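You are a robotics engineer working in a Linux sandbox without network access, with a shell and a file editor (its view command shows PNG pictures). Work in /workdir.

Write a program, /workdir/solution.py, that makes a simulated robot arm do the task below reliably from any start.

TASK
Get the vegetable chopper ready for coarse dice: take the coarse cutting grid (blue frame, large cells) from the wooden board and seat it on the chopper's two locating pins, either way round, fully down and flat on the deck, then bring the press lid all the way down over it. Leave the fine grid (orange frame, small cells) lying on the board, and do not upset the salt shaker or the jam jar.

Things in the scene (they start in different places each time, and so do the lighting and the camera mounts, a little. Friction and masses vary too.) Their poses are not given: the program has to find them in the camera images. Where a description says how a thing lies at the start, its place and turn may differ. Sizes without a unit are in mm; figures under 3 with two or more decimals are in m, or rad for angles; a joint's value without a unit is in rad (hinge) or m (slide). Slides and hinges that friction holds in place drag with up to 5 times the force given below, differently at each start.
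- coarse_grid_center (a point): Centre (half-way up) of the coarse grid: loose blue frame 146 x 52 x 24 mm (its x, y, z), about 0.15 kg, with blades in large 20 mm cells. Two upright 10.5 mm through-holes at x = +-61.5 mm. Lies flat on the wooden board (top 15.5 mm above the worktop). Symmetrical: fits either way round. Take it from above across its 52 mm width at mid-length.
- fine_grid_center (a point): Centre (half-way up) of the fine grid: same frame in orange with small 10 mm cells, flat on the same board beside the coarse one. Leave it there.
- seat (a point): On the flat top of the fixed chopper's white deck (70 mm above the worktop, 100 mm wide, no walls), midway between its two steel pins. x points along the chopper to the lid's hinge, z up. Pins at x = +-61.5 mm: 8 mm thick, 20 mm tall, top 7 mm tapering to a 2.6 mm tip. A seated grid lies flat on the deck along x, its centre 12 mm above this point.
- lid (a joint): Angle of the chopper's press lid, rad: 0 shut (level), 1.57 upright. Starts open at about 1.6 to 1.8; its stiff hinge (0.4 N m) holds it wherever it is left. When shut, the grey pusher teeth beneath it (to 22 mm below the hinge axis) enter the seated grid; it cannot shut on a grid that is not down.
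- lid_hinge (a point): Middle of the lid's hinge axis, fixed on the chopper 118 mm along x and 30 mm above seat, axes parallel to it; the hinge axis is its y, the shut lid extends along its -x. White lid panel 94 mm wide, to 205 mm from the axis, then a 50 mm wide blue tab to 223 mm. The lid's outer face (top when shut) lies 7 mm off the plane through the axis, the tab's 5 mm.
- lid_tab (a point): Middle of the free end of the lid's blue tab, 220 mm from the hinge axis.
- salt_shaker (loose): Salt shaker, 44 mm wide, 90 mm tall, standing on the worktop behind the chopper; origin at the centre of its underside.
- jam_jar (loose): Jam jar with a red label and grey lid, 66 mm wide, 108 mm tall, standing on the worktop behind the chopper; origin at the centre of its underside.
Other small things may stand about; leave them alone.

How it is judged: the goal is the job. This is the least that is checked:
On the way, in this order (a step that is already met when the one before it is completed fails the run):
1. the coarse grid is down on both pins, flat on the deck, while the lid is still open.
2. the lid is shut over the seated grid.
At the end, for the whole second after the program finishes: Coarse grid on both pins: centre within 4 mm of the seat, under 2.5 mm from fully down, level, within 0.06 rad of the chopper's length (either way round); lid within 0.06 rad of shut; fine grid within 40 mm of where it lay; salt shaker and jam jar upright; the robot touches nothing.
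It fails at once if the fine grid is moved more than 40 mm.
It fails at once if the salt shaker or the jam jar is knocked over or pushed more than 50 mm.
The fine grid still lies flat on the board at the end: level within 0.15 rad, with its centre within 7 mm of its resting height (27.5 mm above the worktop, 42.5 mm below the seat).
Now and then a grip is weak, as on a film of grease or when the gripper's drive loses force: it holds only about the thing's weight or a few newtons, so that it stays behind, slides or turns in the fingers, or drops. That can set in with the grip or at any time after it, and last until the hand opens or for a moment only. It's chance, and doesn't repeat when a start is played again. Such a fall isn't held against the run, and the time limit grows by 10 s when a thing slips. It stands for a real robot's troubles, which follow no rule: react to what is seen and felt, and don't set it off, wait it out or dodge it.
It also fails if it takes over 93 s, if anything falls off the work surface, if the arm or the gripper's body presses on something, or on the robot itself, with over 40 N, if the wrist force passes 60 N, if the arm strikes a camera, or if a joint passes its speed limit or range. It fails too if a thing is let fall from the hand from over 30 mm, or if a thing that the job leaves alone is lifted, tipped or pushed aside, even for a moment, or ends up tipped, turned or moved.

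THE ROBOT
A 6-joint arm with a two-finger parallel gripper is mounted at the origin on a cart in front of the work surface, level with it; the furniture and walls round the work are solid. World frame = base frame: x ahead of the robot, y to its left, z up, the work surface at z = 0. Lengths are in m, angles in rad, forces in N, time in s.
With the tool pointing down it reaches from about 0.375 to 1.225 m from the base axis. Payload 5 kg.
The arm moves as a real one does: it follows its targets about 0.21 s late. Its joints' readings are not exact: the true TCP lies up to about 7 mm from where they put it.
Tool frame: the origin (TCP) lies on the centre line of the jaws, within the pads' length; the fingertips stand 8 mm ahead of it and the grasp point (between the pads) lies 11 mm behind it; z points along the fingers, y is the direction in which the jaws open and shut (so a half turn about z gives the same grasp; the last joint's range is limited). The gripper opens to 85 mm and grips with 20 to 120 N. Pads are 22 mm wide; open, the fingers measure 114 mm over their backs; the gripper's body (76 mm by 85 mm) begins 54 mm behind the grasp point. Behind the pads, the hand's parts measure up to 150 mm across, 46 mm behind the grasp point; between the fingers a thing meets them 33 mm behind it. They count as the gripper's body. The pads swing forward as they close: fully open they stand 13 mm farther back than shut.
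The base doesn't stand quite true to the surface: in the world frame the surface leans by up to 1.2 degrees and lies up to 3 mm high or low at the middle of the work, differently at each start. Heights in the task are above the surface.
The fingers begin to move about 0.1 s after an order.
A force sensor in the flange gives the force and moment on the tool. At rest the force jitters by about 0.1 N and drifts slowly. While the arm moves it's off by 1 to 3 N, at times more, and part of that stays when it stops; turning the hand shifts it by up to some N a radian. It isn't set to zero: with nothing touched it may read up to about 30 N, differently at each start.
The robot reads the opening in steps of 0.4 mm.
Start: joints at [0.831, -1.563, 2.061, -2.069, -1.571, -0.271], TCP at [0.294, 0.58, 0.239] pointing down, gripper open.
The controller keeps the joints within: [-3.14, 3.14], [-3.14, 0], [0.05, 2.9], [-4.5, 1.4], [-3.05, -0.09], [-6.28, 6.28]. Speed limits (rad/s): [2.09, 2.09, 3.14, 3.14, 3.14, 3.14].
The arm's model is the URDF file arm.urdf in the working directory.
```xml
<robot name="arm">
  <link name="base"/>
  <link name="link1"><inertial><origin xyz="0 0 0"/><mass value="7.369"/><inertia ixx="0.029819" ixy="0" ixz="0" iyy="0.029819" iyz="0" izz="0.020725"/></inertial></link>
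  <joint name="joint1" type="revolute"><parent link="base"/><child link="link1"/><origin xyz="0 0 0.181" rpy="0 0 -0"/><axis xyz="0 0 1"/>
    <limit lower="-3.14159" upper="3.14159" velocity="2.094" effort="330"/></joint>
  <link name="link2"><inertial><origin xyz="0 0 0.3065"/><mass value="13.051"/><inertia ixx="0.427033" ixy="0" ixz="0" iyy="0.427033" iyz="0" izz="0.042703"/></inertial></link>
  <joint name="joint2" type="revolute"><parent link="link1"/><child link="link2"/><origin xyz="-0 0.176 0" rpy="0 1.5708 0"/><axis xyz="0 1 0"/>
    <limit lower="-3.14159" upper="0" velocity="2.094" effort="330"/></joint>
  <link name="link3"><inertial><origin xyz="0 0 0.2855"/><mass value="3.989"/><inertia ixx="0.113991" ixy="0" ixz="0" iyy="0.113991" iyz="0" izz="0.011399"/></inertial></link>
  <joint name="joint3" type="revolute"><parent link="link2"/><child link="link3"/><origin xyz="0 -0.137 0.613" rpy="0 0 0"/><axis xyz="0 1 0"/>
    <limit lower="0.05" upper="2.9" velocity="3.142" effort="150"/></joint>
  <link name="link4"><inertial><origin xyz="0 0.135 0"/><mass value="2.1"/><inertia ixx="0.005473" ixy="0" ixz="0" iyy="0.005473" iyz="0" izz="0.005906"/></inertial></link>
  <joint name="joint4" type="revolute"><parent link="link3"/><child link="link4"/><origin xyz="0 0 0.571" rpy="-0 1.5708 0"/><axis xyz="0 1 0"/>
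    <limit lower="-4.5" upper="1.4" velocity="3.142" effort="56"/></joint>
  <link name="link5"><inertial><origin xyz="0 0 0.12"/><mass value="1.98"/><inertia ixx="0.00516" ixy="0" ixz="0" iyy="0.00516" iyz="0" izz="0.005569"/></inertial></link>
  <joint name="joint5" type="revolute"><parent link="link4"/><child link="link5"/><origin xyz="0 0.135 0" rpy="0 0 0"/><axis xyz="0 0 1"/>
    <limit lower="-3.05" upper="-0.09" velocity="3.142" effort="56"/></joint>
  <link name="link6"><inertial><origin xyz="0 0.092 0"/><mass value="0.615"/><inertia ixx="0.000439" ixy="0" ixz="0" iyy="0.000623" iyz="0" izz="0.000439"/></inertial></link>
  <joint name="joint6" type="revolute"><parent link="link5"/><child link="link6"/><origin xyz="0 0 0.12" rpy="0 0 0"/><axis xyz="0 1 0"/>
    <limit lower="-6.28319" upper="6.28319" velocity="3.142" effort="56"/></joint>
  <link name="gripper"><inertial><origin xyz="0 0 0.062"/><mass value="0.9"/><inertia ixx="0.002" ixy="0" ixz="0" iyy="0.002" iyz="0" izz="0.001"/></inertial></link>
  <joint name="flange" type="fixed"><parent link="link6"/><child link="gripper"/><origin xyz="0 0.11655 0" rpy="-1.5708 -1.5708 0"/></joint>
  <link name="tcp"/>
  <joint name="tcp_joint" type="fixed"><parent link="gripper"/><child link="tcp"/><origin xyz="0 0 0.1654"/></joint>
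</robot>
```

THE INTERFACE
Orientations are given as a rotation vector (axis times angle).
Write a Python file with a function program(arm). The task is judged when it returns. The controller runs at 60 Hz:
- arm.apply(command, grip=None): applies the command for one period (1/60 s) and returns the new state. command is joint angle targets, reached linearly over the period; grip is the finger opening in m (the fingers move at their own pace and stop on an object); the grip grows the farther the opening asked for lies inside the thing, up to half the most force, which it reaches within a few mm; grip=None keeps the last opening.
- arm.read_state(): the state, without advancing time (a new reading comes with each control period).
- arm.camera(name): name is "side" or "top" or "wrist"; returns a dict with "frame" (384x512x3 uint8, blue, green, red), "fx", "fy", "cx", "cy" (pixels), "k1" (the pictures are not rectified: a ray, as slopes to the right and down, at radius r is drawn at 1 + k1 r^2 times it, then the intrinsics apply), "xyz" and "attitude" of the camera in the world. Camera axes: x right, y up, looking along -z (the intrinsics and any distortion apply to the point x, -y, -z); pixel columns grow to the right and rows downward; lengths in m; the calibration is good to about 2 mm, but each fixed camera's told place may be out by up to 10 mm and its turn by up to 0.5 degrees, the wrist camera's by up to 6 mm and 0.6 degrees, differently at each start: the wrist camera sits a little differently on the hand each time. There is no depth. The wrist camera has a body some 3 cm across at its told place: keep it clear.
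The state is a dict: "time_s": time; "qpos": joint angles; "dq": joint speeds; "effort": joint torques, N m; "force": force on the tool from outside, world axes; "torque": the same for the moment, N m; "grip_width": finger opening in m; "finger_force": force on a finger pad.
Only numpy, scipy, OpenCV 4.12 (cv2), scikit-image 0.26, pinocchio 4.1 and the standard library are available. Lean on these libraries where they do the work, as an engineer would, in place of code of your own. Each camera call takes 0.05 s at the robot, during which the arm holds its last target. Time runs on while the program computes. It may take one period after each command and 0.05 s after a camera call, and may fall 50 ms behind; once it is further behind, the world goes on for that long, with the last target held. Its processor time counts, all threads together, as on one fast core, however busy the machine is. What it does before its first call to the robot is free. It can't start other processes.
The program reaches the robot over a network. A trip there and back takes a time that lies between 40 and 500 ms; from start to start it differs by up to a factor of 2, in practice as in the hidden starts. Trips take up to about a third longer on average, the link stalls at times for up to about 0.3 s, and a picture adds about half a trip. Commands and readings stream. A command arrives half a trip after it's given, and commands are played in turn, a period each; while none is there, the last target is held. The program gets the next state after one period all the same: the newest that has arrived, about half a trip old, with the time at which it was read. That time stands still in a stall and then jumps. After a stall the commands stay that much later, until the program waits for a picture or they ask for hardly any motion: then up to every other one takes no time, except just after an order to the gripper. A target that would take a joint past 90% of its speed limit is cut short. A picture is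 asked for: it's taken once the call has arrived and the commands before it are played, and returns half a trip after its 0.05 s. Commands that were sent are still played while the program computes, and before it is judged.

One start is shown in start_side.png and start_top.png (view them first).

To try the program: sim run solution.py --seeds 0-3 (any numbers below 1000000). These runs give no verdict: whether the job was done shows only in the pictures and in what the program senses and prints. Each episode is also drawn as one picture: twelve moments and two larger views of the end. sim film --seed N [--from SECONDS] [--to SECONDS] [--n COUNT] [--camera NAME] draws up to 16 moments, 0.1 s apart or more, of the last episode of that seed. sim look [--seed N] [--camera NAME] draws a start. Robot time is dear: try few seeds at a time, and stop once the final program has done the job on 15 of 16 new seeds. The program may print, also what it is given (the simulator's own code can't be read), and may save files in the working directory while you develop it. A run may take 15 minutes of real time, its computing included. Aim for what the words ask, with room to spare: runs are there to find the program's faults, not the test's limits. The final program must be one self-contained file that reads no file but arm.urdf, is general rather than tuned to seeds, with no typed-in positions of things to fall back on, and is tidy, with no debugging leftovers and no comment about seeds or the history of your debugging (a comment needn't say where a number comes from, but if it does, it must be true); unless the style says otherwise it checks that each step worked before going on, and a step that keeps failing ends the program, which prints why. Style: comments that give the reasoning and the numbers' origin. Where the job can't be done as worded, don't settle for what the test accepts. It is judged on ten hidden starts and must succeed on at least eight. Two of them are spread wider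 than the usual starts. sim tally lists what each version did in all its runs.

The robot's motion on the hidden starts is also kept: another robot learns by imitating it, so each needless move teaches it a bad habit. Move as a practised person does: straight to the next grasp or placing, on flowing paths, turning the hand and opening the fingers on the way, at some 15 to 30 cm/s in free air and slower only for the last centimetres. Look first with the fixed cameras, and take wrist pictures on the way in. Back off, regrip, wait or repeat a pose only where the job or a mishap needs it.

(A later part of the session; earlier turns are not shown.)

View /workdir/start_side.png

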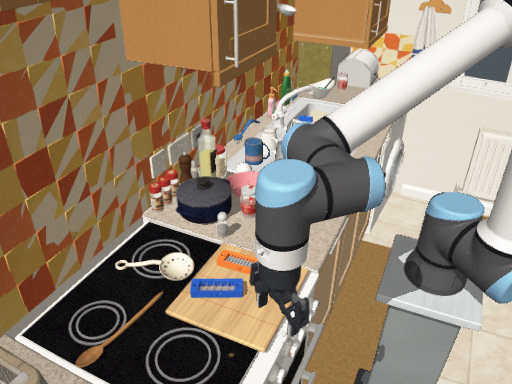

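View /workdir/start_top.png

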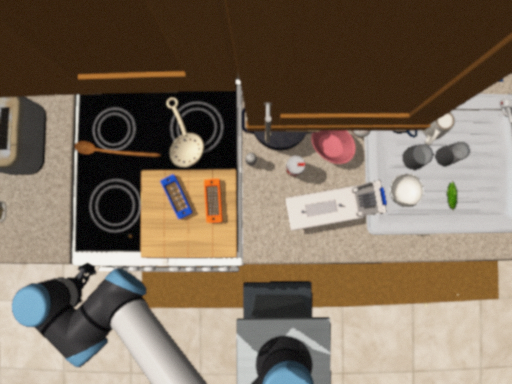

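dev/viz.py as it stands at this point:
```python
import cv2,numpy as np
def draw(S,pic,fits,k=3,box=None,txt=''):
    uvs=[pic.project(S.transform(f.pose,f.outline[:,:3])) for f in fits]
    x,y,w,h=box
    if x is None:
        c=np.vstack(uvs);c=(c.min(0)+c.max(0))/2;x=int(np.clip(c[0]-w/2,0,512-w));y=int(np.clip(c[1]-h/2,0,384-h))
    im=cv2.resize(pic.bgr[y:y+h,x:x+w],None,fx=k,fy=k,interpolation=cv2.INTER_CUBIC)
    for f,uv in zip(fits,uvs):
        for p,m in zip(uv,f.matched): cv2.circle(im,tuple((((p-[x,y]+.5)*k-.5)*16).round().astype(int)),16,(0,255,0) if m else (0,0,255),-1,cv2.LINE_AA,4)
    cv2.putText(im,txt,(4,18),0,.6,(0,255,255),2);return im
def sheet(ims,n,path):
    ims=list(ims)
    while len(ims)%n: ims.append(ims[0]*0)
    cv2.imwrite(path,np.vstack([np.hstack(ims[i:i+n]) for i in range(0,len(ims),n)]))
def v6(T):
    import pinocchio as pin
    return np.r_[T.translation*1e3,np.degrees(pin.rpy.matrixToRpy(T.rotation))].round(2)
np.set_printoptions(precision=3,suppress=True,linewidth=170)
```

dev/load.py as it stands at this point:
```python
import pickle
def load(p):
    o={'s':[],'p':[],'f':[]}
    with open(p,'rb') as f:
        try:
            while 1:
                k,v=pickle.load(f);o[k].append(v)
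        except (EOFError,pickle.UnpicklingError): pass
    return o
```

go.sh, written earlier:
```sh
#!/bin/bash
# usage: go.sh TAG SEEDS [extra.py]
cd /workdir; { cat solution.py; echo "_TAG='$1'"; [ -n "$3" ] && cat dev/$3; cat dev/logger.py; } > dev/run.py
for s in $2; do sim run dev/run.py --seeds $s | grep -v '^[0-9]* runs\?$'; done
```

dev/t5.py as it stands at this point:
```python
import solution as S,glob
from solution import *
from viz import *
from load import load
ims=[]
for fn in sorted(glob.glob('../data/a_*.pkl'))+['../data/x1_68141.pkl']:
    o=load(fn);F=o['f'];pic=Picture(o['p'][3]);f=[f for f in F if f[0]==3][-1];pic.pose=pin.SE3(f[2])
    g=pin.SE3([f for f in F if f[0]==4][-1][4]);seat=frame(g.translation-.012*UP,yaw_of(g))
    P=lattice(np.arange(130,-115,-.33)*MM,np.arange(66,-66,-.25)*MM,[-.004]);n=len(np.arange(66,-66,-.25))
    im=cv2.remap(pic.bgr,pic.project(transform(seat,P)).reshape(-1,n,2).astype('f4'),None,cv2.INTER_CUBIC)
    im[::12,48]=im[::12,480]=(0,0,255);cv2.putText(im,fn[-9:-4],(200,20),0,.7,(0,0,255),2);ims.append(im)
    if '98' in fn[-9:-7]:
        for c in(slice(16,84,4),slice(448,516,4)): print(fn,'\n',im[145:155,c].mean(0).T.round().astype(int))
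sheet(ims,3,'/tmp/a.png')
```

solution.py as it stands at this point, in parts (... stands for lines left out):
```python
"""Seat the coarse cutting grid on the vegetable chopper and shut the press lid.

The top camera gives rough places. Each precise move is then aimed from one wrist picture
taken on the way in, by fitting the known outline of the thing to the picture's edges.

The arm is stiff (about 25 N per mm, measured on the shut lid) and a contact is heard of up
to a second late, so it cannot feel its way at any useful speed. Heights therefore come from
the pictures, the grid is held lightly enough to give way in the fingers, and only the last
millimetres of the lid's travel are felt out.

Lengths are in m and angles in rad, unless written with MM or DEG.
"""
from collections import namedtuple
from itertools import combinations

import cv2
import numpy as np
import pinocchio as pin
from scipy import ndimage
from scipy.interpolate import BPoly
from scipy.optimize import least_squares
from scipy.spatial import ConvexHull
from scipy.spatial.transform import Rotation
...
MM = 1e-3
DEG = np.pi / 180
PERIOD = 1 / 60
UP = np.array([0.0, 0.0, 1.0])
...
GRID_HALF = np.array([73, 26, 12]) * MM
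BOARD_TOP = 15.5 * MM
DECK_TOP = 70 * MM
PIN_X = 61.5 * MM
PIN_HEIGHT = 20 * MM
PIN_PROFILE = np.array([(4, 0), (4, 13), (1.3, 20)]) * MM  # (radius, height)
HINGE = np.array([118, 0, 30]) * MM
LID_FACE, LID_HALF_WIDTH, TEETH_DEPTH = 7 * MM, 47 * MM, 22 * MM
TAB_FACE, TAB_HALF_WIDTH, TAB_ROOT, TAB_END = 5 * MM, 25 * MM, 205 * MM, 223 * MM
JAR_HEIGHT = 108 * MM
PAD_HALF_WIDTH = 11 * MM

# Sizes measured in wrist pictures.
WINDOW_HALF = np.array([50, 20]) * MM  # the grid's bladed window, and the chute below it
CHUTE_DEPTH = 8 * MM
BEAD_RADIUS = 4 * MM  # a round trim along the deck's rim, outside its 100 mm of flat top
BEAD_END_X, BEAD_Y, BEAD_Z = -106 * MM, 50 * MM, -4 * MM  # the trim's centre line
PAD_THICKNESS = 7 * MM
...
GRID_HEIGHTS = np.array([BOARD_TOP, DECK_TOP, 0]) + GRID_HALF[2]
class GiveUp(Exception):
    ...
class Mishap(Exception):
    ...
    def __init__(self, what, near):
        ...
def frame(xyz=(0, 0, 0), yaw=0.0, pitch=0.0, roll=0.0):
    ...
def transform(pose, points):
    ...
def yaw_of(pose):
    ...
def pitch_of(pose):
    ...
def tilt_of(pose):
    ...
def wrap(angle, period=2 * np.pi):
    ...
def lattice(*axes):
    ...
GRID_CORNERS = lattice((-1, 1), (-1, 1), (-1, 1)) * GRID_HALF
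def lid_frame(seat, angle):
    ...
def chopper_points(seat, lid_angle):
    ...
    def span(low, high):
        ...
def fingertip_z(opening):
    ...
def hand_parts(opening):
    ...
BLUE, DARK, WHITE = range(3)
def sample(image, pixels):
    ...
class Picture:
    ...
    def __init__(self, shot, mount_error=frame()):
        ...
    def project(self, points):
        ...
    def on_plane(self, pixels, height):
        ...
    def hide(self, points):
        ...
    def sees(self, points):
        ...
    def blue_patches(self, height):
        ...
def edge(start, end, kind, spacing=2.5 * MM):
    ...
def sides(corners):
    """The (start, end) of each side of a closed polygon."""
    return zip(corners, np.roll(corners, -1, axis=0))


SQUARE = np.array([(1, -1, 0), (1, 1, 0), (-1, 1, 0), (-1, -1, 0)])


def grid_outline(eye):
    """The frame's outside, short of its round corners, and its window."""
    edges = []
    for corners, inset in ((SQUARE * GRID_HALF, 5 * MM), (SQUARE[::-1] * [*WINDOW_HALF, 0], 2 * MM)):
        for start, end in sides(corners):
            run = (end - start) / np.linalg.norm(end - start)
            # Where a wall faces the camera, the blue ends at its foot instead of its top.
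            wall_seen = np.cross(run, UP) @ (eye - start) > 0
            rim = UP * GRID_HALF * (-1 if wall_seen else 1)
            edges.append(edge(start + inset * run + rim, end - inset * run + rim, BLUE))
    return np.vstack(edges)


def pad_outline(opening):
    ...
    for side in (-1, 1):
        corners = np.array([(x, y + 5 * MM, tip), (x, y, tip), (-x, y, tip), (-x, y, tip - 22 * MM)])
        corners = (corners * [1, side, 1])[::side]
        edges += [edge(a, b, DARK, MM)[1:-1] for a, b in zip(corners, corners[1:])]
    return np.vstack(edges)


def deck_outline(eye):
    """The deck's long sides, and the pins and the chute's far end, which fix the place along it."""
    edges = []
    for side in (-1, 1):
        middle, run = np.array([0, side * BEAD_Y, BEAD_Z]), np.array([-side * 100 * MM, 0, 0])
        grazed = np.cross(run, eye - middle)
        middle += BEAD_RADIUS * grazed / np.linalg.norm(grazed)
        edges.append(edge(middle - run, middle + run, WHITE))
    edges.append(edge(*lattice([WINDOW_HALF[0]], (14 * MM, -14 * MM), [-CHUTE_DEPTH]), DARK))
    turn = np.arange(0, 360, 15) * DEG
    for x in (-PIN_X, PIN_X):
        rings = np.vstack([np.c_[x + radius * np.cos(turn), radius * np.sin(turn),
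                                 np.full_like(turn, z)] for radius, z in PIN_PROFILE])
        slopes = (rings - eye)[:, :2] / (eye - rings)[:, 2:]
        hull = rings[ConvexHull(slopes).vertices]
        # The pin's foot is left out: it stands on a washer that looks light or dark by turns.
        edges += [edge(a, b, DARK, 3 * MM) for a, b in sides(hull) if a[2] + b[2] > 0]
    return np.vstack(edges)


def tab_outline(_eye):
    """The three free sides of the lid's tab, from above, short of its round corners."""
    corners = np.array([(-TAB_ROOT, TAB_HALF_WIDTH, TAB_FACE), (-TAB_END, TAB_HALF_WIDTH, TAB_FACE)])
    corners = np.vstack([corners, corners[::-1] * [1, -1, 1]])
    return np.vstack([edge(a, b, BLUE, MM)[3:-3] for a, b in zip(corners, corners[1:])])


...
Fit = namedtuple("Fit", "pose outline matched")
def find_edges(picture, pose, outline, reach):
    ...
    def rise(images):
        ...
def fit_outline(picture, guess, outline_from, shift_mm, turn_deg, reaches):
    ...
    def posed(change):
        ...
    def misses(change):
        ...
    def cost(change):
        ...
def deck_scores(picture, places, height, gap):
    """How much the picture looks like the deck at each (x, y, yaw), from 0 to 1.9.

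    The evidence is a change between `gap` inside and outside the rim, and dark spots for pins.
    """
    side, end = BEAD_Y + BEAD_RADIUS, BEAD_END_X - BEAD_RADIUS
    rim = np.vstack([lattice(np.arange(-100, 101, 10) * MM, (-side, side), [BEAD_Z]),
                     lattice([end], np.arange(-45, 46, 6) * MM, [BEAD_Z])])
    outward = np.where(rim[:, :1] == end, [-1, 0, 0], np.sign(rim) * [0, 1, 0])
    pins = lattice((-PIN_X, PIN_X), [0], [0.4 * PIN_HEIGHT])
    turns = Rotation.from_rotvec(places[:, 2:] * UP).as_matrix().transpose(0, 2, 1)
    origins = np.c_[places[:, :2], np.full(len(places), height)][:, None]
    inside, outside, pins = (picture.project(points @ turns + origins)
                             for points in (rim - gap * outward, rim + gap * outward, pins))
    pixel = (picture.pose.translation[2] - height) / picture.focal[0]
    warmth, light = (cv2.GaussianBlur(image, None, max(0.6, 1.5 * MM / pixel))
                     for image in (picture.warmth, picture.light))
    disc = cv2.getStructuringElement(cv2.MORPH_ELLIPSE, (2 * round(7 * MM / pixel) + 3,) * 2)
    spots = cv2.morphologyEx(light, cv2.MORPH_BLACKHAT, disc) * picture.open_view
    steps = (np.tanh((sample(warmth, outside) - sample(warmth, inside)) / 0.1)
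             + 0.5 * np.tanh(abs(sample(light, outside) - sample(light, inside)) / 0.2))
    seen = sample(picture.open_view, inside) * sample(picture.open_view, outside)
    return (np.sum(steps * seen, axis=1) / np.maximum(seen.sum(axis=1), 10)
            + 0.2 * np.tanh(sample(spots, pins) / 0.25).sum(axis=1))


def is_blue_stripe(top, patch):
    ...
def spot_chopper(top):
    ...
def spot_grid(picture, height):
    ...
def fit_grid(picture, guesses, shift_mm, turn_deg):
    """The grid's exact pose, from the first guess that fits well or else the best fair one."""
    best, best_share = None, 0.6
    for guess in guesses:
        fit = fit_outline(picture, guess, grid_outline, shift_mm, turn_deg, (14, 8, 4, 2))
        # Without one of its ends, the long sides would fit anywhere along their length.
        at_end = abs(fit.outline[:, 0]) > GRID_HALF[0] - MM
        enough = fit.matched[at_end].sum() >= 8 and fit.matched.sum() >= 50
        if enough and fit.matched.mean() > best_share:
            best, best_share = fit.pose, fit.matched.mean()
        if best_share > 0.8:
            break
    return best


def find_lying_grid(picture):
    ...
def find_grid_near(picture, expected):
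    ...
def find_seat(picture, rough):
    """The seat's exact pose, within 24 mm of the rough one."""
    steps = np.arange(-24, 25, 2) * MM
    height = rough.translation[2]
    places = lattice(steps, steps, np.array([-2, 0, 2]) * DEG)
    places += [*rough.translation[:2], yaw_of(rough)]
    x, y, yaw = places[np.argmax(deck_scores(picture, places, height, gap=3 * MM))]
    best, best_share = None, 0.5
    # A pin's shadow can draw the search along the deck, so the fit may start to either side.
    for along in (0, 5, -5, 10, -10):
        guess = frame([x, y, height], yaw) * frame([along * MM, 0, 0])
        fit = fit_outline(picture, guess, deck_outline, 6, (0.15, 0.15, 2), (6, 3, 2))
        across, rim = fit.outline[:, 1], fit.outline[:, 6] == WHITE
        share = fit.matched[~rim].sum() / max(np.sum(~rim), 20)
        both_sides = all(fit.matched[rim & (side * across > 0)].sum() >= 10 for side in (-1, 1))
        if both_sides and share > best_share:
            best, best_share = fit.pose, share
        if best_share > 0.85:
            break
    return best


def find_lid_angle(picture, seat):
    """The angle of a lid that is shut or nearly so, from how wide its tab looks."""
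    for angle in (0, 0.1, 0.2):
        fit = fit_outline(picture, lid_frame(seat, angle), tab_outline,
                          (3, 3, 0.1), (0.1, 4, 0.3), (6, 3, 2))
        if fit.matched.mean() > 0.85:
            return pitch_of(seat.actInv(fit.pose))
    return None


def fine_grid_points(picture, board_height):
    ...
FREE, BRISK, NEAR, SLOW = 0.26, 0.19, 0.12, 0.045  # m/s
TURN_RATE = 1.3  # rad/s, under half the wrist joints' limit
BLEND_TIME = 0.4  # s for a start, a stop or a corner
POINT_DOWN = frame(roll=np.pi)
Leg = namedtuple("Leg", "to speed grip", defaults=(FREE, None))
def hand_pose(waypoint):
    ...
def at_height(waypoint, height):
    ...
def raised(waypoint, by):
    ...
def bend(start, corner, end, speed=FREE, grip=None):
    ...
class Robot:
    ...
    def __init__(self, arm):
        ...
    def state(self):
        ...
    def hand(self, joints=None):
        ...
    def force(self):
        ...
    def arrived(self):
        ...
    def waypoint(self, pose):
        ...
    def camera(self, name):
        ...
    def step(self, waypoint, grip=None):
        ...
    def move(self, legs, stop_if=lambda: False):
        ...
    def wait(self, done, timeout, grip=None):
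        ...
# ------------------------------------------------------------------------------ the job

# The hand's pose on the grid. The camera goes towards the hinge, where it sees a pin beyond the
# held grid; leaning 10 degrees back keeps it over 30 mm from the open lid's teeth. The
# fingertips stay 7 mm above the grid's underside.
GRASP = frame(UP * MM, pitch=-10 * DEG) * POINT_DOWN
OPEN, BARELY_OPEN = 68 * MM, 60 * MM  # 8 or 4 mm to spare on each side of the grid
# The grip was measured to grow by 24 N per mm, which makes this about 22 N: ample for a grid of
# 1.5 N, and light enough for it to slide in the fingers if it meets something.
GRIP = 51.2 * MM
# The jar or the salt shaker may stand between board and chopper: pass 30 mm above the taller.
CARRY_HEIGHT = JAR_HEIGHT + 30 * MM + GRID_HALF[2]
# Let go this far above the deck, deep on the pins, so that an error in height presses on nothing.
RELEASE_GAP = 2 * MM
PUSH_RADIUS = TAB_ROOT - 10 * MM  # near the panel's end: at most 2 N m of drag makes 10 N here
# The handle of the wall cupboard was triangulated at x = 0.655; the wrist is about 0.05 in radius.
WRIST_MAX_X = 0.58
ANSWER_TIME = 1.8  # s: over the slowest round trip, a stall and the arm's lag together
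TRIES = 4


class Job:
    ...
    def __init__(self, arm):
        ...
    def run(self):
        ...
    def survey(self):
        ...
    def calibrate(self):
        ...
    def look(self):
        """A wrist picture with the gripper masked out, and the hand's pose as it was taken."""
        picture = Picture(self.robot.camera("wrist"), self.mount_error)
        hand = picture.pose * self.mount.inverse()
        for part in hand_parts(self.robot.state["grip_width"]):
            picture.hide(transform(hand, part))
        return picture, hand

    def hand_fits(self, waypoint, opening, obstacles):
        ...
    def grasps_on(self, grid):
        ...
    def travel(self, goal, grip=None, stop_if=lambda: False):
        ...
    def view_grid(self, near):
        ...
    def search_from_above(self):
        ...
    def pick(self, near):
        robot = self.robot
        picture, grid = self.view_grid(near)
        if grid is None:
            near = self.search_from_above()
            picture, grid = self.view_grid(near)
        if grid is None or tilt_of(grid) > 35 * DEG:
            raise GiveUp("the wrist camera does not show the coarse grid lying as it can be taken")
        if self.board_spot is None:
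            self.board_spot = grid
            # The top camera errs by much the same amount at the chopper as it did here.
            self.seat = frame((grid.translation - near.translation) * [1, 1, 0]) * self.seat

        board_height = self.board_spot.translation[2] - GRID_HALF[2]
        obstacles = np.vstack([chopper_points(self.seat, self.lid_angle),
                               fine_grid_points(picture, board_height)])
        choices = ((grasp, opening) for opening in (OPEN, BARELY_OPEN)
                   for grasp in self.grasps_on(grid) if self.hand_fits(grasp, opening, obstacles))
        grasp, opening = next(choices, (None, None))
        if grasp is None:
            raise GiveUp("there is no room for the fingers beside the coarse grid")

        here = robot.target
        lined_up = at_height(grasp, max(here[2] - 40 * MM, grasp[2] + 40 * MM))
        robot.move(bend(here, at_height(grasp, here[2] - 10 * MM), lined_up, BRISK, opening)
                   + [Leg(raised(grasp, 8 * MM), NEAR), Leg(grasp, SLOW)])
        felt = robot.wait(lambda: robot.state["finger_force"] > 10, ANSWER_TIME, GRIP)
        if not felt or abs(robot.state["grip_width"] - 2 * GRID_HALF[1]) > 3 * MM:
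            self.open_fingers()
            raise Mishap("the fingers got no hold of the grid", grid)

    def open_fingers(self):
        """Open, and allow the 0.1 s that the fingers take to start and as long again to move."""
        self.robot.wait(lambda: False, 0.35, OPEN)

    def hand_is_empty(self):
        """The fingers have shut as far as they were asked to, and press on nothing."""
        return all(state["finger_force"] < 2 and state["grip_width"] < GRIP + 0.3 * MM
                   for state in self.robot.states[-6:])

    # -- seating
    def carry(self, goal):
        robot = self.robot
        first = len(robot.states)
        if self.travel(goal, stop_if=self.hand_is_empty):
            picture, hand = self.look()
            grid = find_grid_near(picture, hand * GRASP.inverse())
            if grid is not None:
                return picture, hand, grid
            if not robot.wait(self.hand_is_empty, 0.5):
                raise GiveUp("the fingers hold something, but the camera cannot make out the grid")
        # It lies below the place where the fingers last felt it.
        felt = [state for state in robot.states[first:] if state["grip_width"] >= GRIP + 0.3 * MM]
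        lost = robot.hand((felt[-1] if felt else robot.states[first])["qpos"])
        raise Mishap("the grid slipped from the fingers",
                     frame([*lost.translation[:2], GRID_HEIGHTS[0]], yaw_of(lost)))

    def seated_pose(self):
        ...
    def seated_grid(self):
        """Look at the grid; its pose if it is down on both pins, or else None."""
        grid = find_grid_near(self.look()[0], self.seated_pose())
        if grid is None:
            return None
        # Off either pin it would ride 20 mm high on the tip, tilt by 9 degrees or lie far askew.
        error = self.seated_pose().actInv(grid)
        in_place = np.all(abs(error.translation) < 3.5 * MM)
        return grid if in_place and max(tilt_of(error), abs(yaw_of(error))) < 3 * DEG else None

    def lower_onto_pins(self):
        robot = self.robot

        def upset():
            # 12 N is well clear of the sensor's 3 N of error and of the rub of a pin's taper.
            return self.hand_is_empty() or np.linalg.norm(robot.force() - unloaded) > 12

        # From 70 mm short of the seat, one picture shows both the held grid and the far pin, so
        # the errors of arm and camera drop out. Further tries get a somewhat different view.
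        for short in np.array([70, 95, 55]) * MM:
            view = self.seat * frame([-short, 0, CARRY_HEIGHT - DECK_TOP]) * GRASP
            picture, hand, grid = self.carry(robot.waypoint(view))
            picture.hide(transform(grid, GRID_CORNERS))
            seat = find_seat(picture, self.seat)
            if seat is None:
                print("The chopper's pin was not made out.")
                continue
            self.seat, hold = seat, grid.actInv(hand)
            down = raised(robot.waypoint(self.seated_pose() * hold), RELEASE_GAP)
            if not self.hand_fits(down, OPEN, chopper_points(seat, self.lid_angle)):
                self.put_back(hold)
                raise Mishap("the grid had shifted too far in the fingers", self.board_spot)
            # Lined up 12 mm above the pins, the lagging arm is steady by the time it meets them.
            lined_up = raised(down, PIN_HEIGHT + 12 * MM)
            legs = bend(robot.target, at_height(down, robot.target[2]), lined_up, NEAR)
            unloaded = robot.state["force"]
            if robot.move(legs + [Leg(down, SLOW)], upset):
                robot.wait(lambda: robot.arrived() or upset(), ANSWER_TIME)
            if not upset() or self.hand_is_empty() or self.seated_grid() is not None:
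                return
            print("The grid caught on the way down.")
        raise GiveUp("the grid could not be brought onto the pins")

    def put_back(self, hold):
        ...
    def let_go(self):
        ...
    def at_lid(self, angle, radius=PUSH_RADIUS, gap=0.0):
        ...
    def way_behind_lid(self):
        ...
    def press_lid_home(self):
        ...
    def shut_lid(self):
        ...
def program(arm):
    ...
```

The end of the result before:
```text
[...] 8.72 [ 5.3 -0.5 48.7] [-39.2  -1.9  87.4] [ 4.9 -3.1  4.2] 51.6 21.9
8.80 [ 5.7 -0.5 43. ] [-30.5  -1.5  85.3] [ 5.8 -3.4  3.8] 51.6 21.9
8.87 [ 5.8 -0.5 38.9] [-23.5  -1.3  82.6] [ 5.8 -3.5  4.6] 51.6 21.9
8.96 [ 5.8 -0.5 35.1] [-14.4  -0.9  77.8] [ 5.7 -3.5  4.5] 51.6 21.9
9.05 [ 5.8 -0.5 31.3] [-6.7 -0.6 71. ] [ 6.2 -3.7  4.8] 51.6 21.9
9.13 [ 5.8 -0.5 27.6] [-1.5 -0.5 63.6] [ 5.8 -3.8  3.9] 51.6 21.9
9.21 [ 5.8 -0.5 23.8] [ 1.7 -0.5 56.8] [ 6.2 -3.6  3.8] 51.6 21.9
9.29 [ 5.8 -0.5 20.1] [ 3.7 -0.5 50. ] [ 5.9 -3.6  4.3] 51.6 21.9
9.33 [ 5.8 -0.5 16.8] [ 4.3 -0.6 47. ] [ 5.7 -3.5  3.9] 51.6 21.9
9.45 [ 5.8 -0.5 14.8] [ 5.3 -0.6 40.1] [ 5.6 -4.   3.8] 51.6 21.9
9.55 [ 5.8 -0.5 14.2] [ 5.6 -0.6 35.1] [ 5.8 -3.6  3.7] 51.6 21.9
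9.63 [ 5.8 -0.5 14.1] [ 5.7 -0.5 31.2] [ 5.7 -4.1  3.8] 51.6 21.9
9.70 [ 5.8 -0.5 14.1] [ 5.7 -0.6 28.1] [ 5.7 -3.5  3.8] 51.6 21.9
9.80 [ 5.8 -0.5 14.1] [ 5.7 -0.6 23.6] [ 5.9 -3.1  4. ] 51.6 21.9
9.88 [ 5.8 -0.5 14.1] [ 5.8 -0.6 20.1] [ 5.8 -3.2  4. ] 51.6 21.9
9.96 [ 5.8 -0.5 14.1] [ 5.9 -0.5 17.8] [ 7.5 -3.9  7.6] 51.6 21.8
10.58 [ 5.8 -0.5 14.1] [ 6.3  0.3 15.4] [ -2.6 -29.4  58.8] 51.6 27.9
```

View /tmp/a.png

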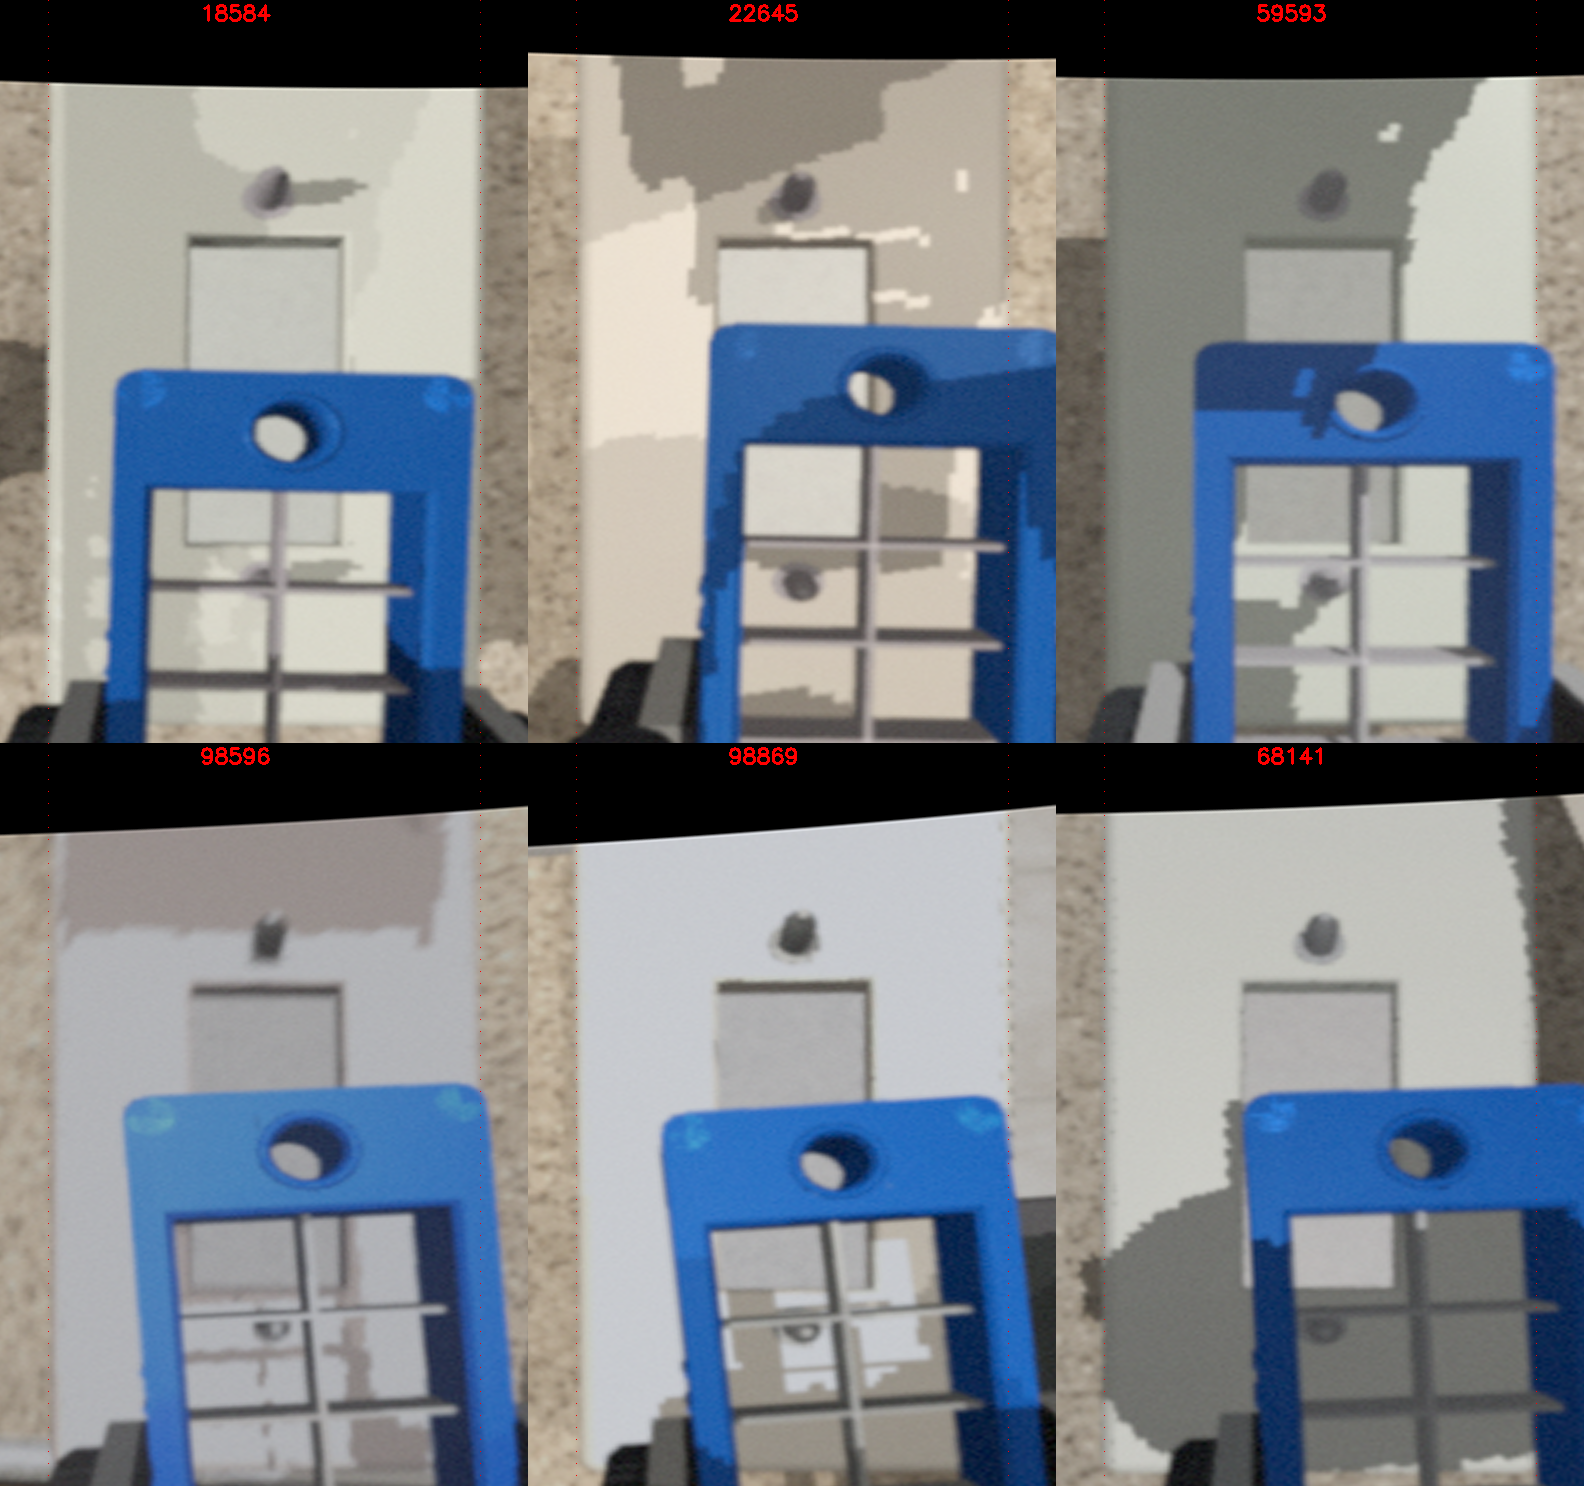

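```bash
cd /workdir; python3 - <<'E'
s=open('solution.py').read()
def rep(a,b):
    global s
    assert s.count(a)==1,(s.count(a),a); s=s.replace(a,b)
rep('''the pictures, the grid is held lightly enough to give way in the fingers, and only the last
millimetres of the lid's travel are felt out.''','''the pictures, the grid slides the last few millimetres down the pins by its own weight, and
only the very end of the lid's travel is felt out.''')
rep('''    edges.append(edge(*lattice([WINDOW_HALF[0]], (14 * MM, -14 * MM), [-CHUTE_DEPTH]), DARK))
''','''    right, left = lattice([WINDOW_HALF[0]], (-14 * MM, 14 * MM), [0])
    edges += [edge(right, left, DARK), edge(left - CHUTE_DEPTH * UP, right - CHUTE_DEPTH * UP, DARK)]
''')
rep('''from 0 to 1.9.

    The evidence is a change between `gap` inside and outside the rim, and dark spots for pins.
''','''from 0 to about 2.

    The evidence is a change between `gap` inside and outside the rim, dark spots for the pins,
    and a dark line for the chute's far wall, which alone could pass for a pin.
''')
rep('''    turns = Rotation.from_rotvec(places''','''    wall = lattice([WINDOW_HALF[0]], np.arange(-15, 16, 6) * MM, [-CHUTE_DEPTH / 2])
    turns = Rotation.from_rotvec(places''')
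rep('''    inside, outside, pins = (picture.project(points @ turns + origins)
                             for points in (rim - gap * outward, rim + gap * outward, pins))''','''    inside, outside, pins, wall = (picture.project(points @ turns + origins) for points in
                                   (rim - gap * outward, rim + gap * outward, pins, wall))''')
rep('''            + 0.2 * np.tanh(sample(spots, pins) / 0.25).sum(axis=1))''','''            + 0.2 * np.tanh(sample(spots, pins) / 0.25).sum(axis=1)
            + 0.2 * np.tanh(sample(spots, wall) / 0.15).mean(axis=1))''')
rep('''    """The three free sides of the lid's tab, from above, short of its round corners."""
    corners = np.array([(-TAB_ROOT, TAB_HALF_WIDTH, TAB_FACE), (-TAB_END, TAB_HALF_WIDTH, TAB_FACE)])''','''    """The tab's three free sides from above; being rounded, it is widest half-way down."""
    corners = np.array([(-TAB_ROOT, TAB_HALF_WIDTH, 0), (-TAB_END, TAB_HALF_WIDTH, 0)])''')
rep("TAB_FACE, TAB_HALF_WIDTH, TAB_ROOT, TAB_END = 5 * MM, 25","TAB_HALF_WIDTH, TAB_ROOT, TAB_END = 25")
rep('''# The grip was measured to grow by 24 N per mm, which makes this about 22 N: ample for a grid of
# 1.5 N, and light enough for it to slide in the fingers if it meets something.
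GRIP = 51.2 * MM
''','''# Asked for 48 mm, the fingers give their full 60 N; on the grid they were measured to stop at
# 50.5 mm or more, so below EMPTY they have lost it.
GRIP, EMPTY = 48 * MM, 49.3 * MM
''')
rep('''# Let go this far above the deck, deep on the pins, so that an error in height presses on nothing.
RELEASE_GAP = 2 * MM
''','''# The deck's height comes from its width in the picture. When its shaded trim has the worktop's
# colour it looks narrower, and was measured up to 5 mm too low. Letting go this far above it
# presses on nothing, and the holes are still well past the pins' 7 mm tapers.
RELEASE_GAP = 7 * MM
''')
rep('''        picture = Picture(self.robot.camera("wrist"), self.mount_error)
''','''        self.robot.wait(self.robot.arrived, 0.25)  # The arm lags 0.21 s, and motion blurs.
        picture = Picture(self.robot.camera("wrist"), self.mount_error)
''')
rep('''        felt = robot.wait(lambda: robot.state["finger_force"] > 10, ANSWER_TIME, GRIP)
        if not felt or abs(robot.state["grip_width"] - 2 * GRID_HALF[1]) > 3 * MM:
            self.open_fingers()
            raise Mishap("the fingers got no hold of the grid", grid)
''','''        for _ in range(2):
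            if robot.wait(self.holds_grid, ANSWER_TIME, GRIP):
                return
            print("The fingers feel no firm hold.")
            self.open_fingers()
        raise Mishap("the grid could not be gripped", grid)
''')
rep('''        """The fingers have shut as far as they were asked to, and press on nothing."""
        return all(state["finger_force"] < 2 and state["grip_width"] < GRIP + 0.3 * MM
                   for state in self.robot.states[-6:])
''','''        return all(state["grip_width"] < EMPTY for state in self.robot.states[-3:])
''')
rep('''    def hand_is_empty(self):''','''    def holds_grid(self):
        state = self.robot.state
        return state["finger_force"] > 15 and EMPTY < state["grip_width"] < 2 * GRID_HALF[1] + 2 * MM

    def hand_is_empty(self):''')
rep('''state["grip_width"] >= GRIP + 0.3 * MM]''','''state["grip_width"] >= EMPTY]''')
rep('''        in_place = np.all(abs(error.translation) < 3.5 * MM)''','''        in_place = np.all(abs(error.translation) < [5 * MM, 4 * MM, RELEASE_GAP + 2 * MM])''')
open('solution.py','w').write(s)
E
cd dev; cat > t6.py <<'E'
import solution as S,glob,sys,time
from solution import *
from viz import *
from load import load
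ims=[];rng=np.random.default_rng(0);of=S.fit_outline
for fn in sys.argv[1:]:
    o=load(fn);F=o['f']
    for j in sorted({f[0] for f in F if f[1]=='deck_outline'}):
        pic=Picture(o['p'][j]);f=[f for f in F if f[0]==j][-1];pic.pose=pin.SE3(f[2]);pic.open_view=f[7]
        g=pin.SE3([f for f in F if f[1]=='grid_outline' and .07<f[4][2,3]<.095][-1][4]);seat=frame(g.translation-.012*UP,yaw_of(g))
        E=[];t=time.time()
        for k in range(6):
            fits=[]
            S.fit_outline=lambda *a:(fits.append(of(*a)),fits[-1])[1]
            r=find_seat(pic,frame([*(seat.translation[:2]+rng.uniform(-.014,.014,2)),.07],yaw_of(seat)+rng.uniform(-2,2)*DEG))
            if r is None: E.append([np.nan]*6);continue
            b=[f for f in fits if f.pose is r][0];E.append([*v6(seat.actInv(r))[[0,1,2,5]],len(fits),b.matched[b.outline[:,6]!=WHITE].mean()])
        E=np.array(E);print(fn[-9:-4],j,E.mean(0).round(2),'ptp',np.ptp(E,axis=0).round(2),round((time.time()-t)/6,2))
        ims.append(draw(S,pic,[b],2,(190,0,190,120),fn[-9:-4]))
sheet(ims,4,'/tmp/a.png')
E
python3 t6.py ../data/a_* ../data/x1*
```

View /tmp/a.png

```text
18584 3 [-0.12  0.12  1.33 -0.37  1.    0.94] ptp [0.06 0.02 0.15 0.03 0.   0.  ] 0.07
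22645 3 [-0.34 -0.43 -0.23  0.25  5.    0.86] ptp [0.1  0.04 0.1  0.   0.   0.08] 0.15
59593 3 [ 0.33 -0.14 -0.74 -0.07  1.    0.85] ptp [0.   0.   0.01 0.   0.   0.  ] 0.06
98596 3 [ 1.28 -1.07 -4.85 -0.22  5.    0.82] ptp [0. 0. 0. 0. 0. 0.] 0.14
98596 5 [-1.43 -0.51 -4.87  0.11  5.    0.82] ptp [0.11 0.01 0.04 0.02 0.   0.04] 0.13
98869 3 [ 0.41 -0.42 -3.9   0.1   5.    0.83] ptp [0.14 0.01 0.01 0.01 0.   0.08] 0.15
98869 7 [ 0.06 -0.52 -3.89  0.08  5.    0.83] ptp [0.01 0.   0.01 0.   0.   0.  ] 0.14
98869 9 [ 0.34 -0.43 -3.85  0.11  5.    0.83] ptp [0.42 0.   0.11 0.01 0.   0.1 ] 0.16
68141 3 [-0.24  0.45  0.33 -0.01  1.    0.9 ] ptp [0.01 0.   0.   0.01 0.   0.02] 0.06
```

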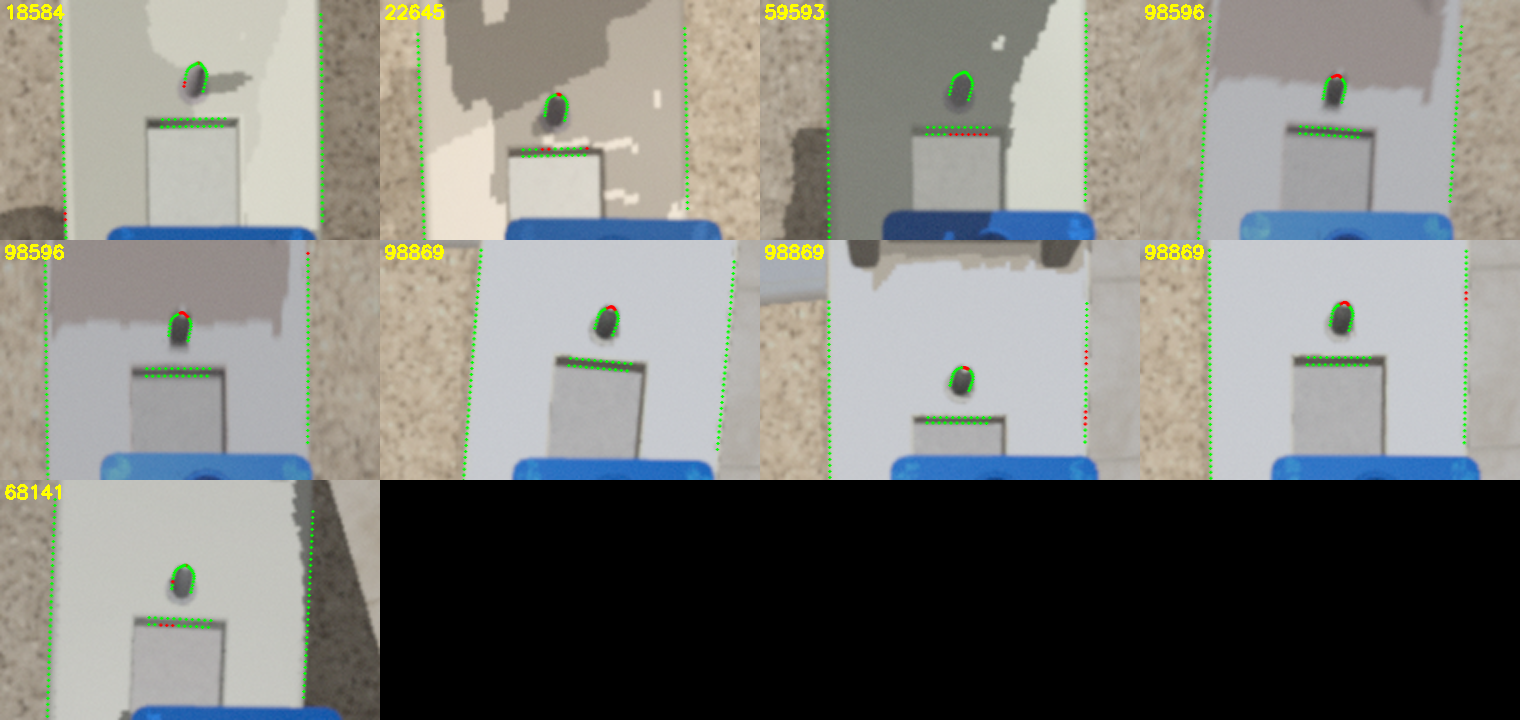

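```bash
cd /workdir; sed -i 's/if best_share > 0.85:/if best_share > 0.75:/; s/np.array(\[70, 95, 55\])/np.array([62, 85, 72])/; s/# From 70 mm short/# From 62 mm short/' solution.py; cd dev; cat > summ.py <<'E'
import sys,lib
from solution import *
from load import load
from viz import v6
for fn in sys.argv[1:]:
  try:
    o=load(fn);F=o['f'];P=o['p'];L=o['s']
    last=lambda j,n:[f for f in F if f[0]==j and f[1]==n][-1]
    if len(P)!=6: print(fn[-9:-4],'pictures',len(P));continue
    seat=pin.SE3(last(3,'deck_outline')[4]);g=pin.SE3(last(4,'grid_outline')[4]);tab=pin.SE3(last(5,'tab_outline')[3]).actInv(pin.SE3(last(5,'tab_outline')[4]))
    f=np.array([s['force'] for _,_,s in L])@seat.rotation;z=np.array([lib.fk(s['qpos'])[2,3] for _,_,s in L]);t=np.array([s['time_s'] for _,_,s in L]);i=[p['i'] for p in P]
    pk=lambda a,b:abs(f[a:b]-f[a+3]).max(0).round(0)
    k=i[4]+np.argmax(f[i[4]:,2]);base=f[max(k-70,i[4]),2];c=k
    while f[c,2]>base+2:c-=1
    pred=transform(pin.SE3(last(5,'tab_outline')[3]),[-PUSH_RADIUS,0,LID_FACE])[2]+.0085
    slow=t[k]-t[i[4]+60+np.argmax(z[i[4]+60:]<pred+.004) if False else next(j for j in range(k,0,-1) if z[j]>pred+.004)]
    d=last(3,'deck_outline');rim=d[5][:,6]==WHITE
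    print(fn[-9:-4],'trip %.2f'%P[0]['s']['time_s'],'cal',v6(pin.SE3(F[0][3]).actInv(pin.SE3(F[0][4])))[:3].round(1),'q',np.round([x[6].mean() for x in F],2),'pin %.2f'%d[6][~rim].mean(),[int(d[6][rim&(d[5][:,1]*s>0)].sum()) for s in(1,-1)],'\n      err',v6((seat*frame(.012*UP)).actInv(g)).round(1),'Fgrasp',pk(i[2],i[2]+110),'Fins',pk(i[3],i[4]),'Flid',pk(i[4],i[5]),'stop %.1f creep %.1fs tab %.3f'%((z[c]-pred)*1e3,slow,pitch_of(tab)))
  except Exception as e: print(fn,repr(e))
E
./go.sh b "15 36 28 24"; python3 summ.py ../data/a_* ../data/b_*
```

```text
seed 15: ran (22.99 s, 0.11 s of it while the program computed)
  peaks (forces smoothed over 0.04 s; joint_speed as a share of its limit): {'wrist_N': 26.92, 'joint_speed': 0.34}
  printed:
    LOG data/b_98596.pkl
    Done: the coarse grid is seated and the lid is shut.
seed 15 drawn, picture: /workdir/pics/film_12_15.png
seed 36: ran (23.04 s, 0.22 s of it while the program computed)
  peaks (forces smoothed over 0.04 s; joint_speed as a share of its limit): {'wrist_N': 29.04, 'joint_speed': 0.3}
  printed:
    LOG data/b_98869.pkl
    Done: the coarse grid is seated and the lid is shut.
seed 36 drawn, picture: /workdir/pics/film_13_36.png
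seed 28: ran (19.97 s, 0.13 s of it while the program computed)
  peaks (forces smoothed over 0.04 s; joint_speed as a share of its limit): {'wrist_N': 22.41, 'joint_speed': 0.33}
  printed:
    LOG data/b_07541.pkl
    Done: the coarse grid is seated and the lid is shut.
seed 28 drawn, picture: /workdir/pics/film_14_28.png
seed 24: ran (21.57 s, 0.21 s of it while the program computed)
  peaks (forces smoothed over 0.04 s; joint_speed as a share of its limit): {'wrist_N': 27.81, 'joint_speed': 0.37}
  printed:
    LOG data/b_02984.pkl
    Done: the coarse grid is seated and the lid is shut.
seed 24 drawn, picture: /workdir/pics/film_15_24.png
18584 trip 0.36 cal [-2.8 -3.1  1. ] q [0.99 0.93 0.91 0.87 0.85 0.73 0.87 0.81 1.  ] pin 0.86 [75, 37] 
      err [ 0.6 -0.1 -1.4  0.  -0.5  0.4] Fgrasp [ 1.  4. 10.] Fins [4. 3. 7.] Flid [ 9. 16. 29.] stop 0.5 creep 2.0s tab -0.025
22645 trip 0.32 cal [-1.8  1.  -4. ] q [0.96 0.99 0.96 0.77 0.97 0.95 1.  ] pin 0.89 [73, 29] 
      err [ 0.6  0.4  0.4 -0.8  0.4 -0.2] Fgrasp [ 2.  5. 16.] Fins [7. 1. 2.] Flid [ 5. 10. 19.] stop -0.5 creep 2.6s tab -0.034
59593 trip 0.39 cal [-0.1  0.8 -0.7] q [0.96 0.99 0.96 0.99 0.96 1.  ] pin 1.00 [76, 32] 
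      err [0.2 0.1 0.6 0.  0.1 0. ] Fgrasp [ 1.  7. 20.] Fins [3. 1. 1.] Flid [ 7. 11. 25.] stop -1.6 creep 3.3s tab -0.027
98596 pictures 7
98869 pictures 10
02984 trip 0.47 cal [ 4.4 -4.1  3.2] q [0.96 0.91 0.97 0.95 0.96 1.  ] pin 0.85 [70, 27] 
      err [-0.2 -0.5  1.  -0.3  0.6  0.1] Fgrasp [ 3.  5. 16.] Fins [1. 1. 1.] Flid [ 7. 13. 25.] stop 1.3 creep 1.8s tab -0.002
07541 trip 0.32 cal [ 2.1 -2.1  3.1] q [0.98 0.97 0.98 0.96 0.95 1.  ] pin 0.88 [69, 26] 
      err [-0.4 -0.1 -1.2 -0.9 -0.   0.5] Fgrasp [13. 15. 48.] Fins [1. 1. 1.] Flid [ 9.  9. 20.] stop 1.5 creep 1.7s tab 0.002
98596 trip 0.41 cal [ 0.5 -4.9 -2.1] q [1.   0.99 0.96 0.95 0.96 1.  ] pin 0.84 [72, 25] 
      err [ 0.2 -0.1  5.5 -0.1  2.  -0.1] Fgrasp [ 2. 15. 44.] Fins [1. 2. 4.] Flid [ 6. 11. 25.] stop -2.3 creep 3.9s tab -0.009
98869 trip 0.35 cal [0.2 2.7 4.1] q [1.   0.96 0.96 0.93 0.97 1.  ] pin 0.83 [74, 27] 
      err [-0.6 -0.2  3.6 -1.9  0.   0.1] Fgrasp [ 2.  4. 16.] Fins [1. 1. 1.] Flid [10. 13. 26.] stop -0.3 creep 2.9s tab -0.006
```

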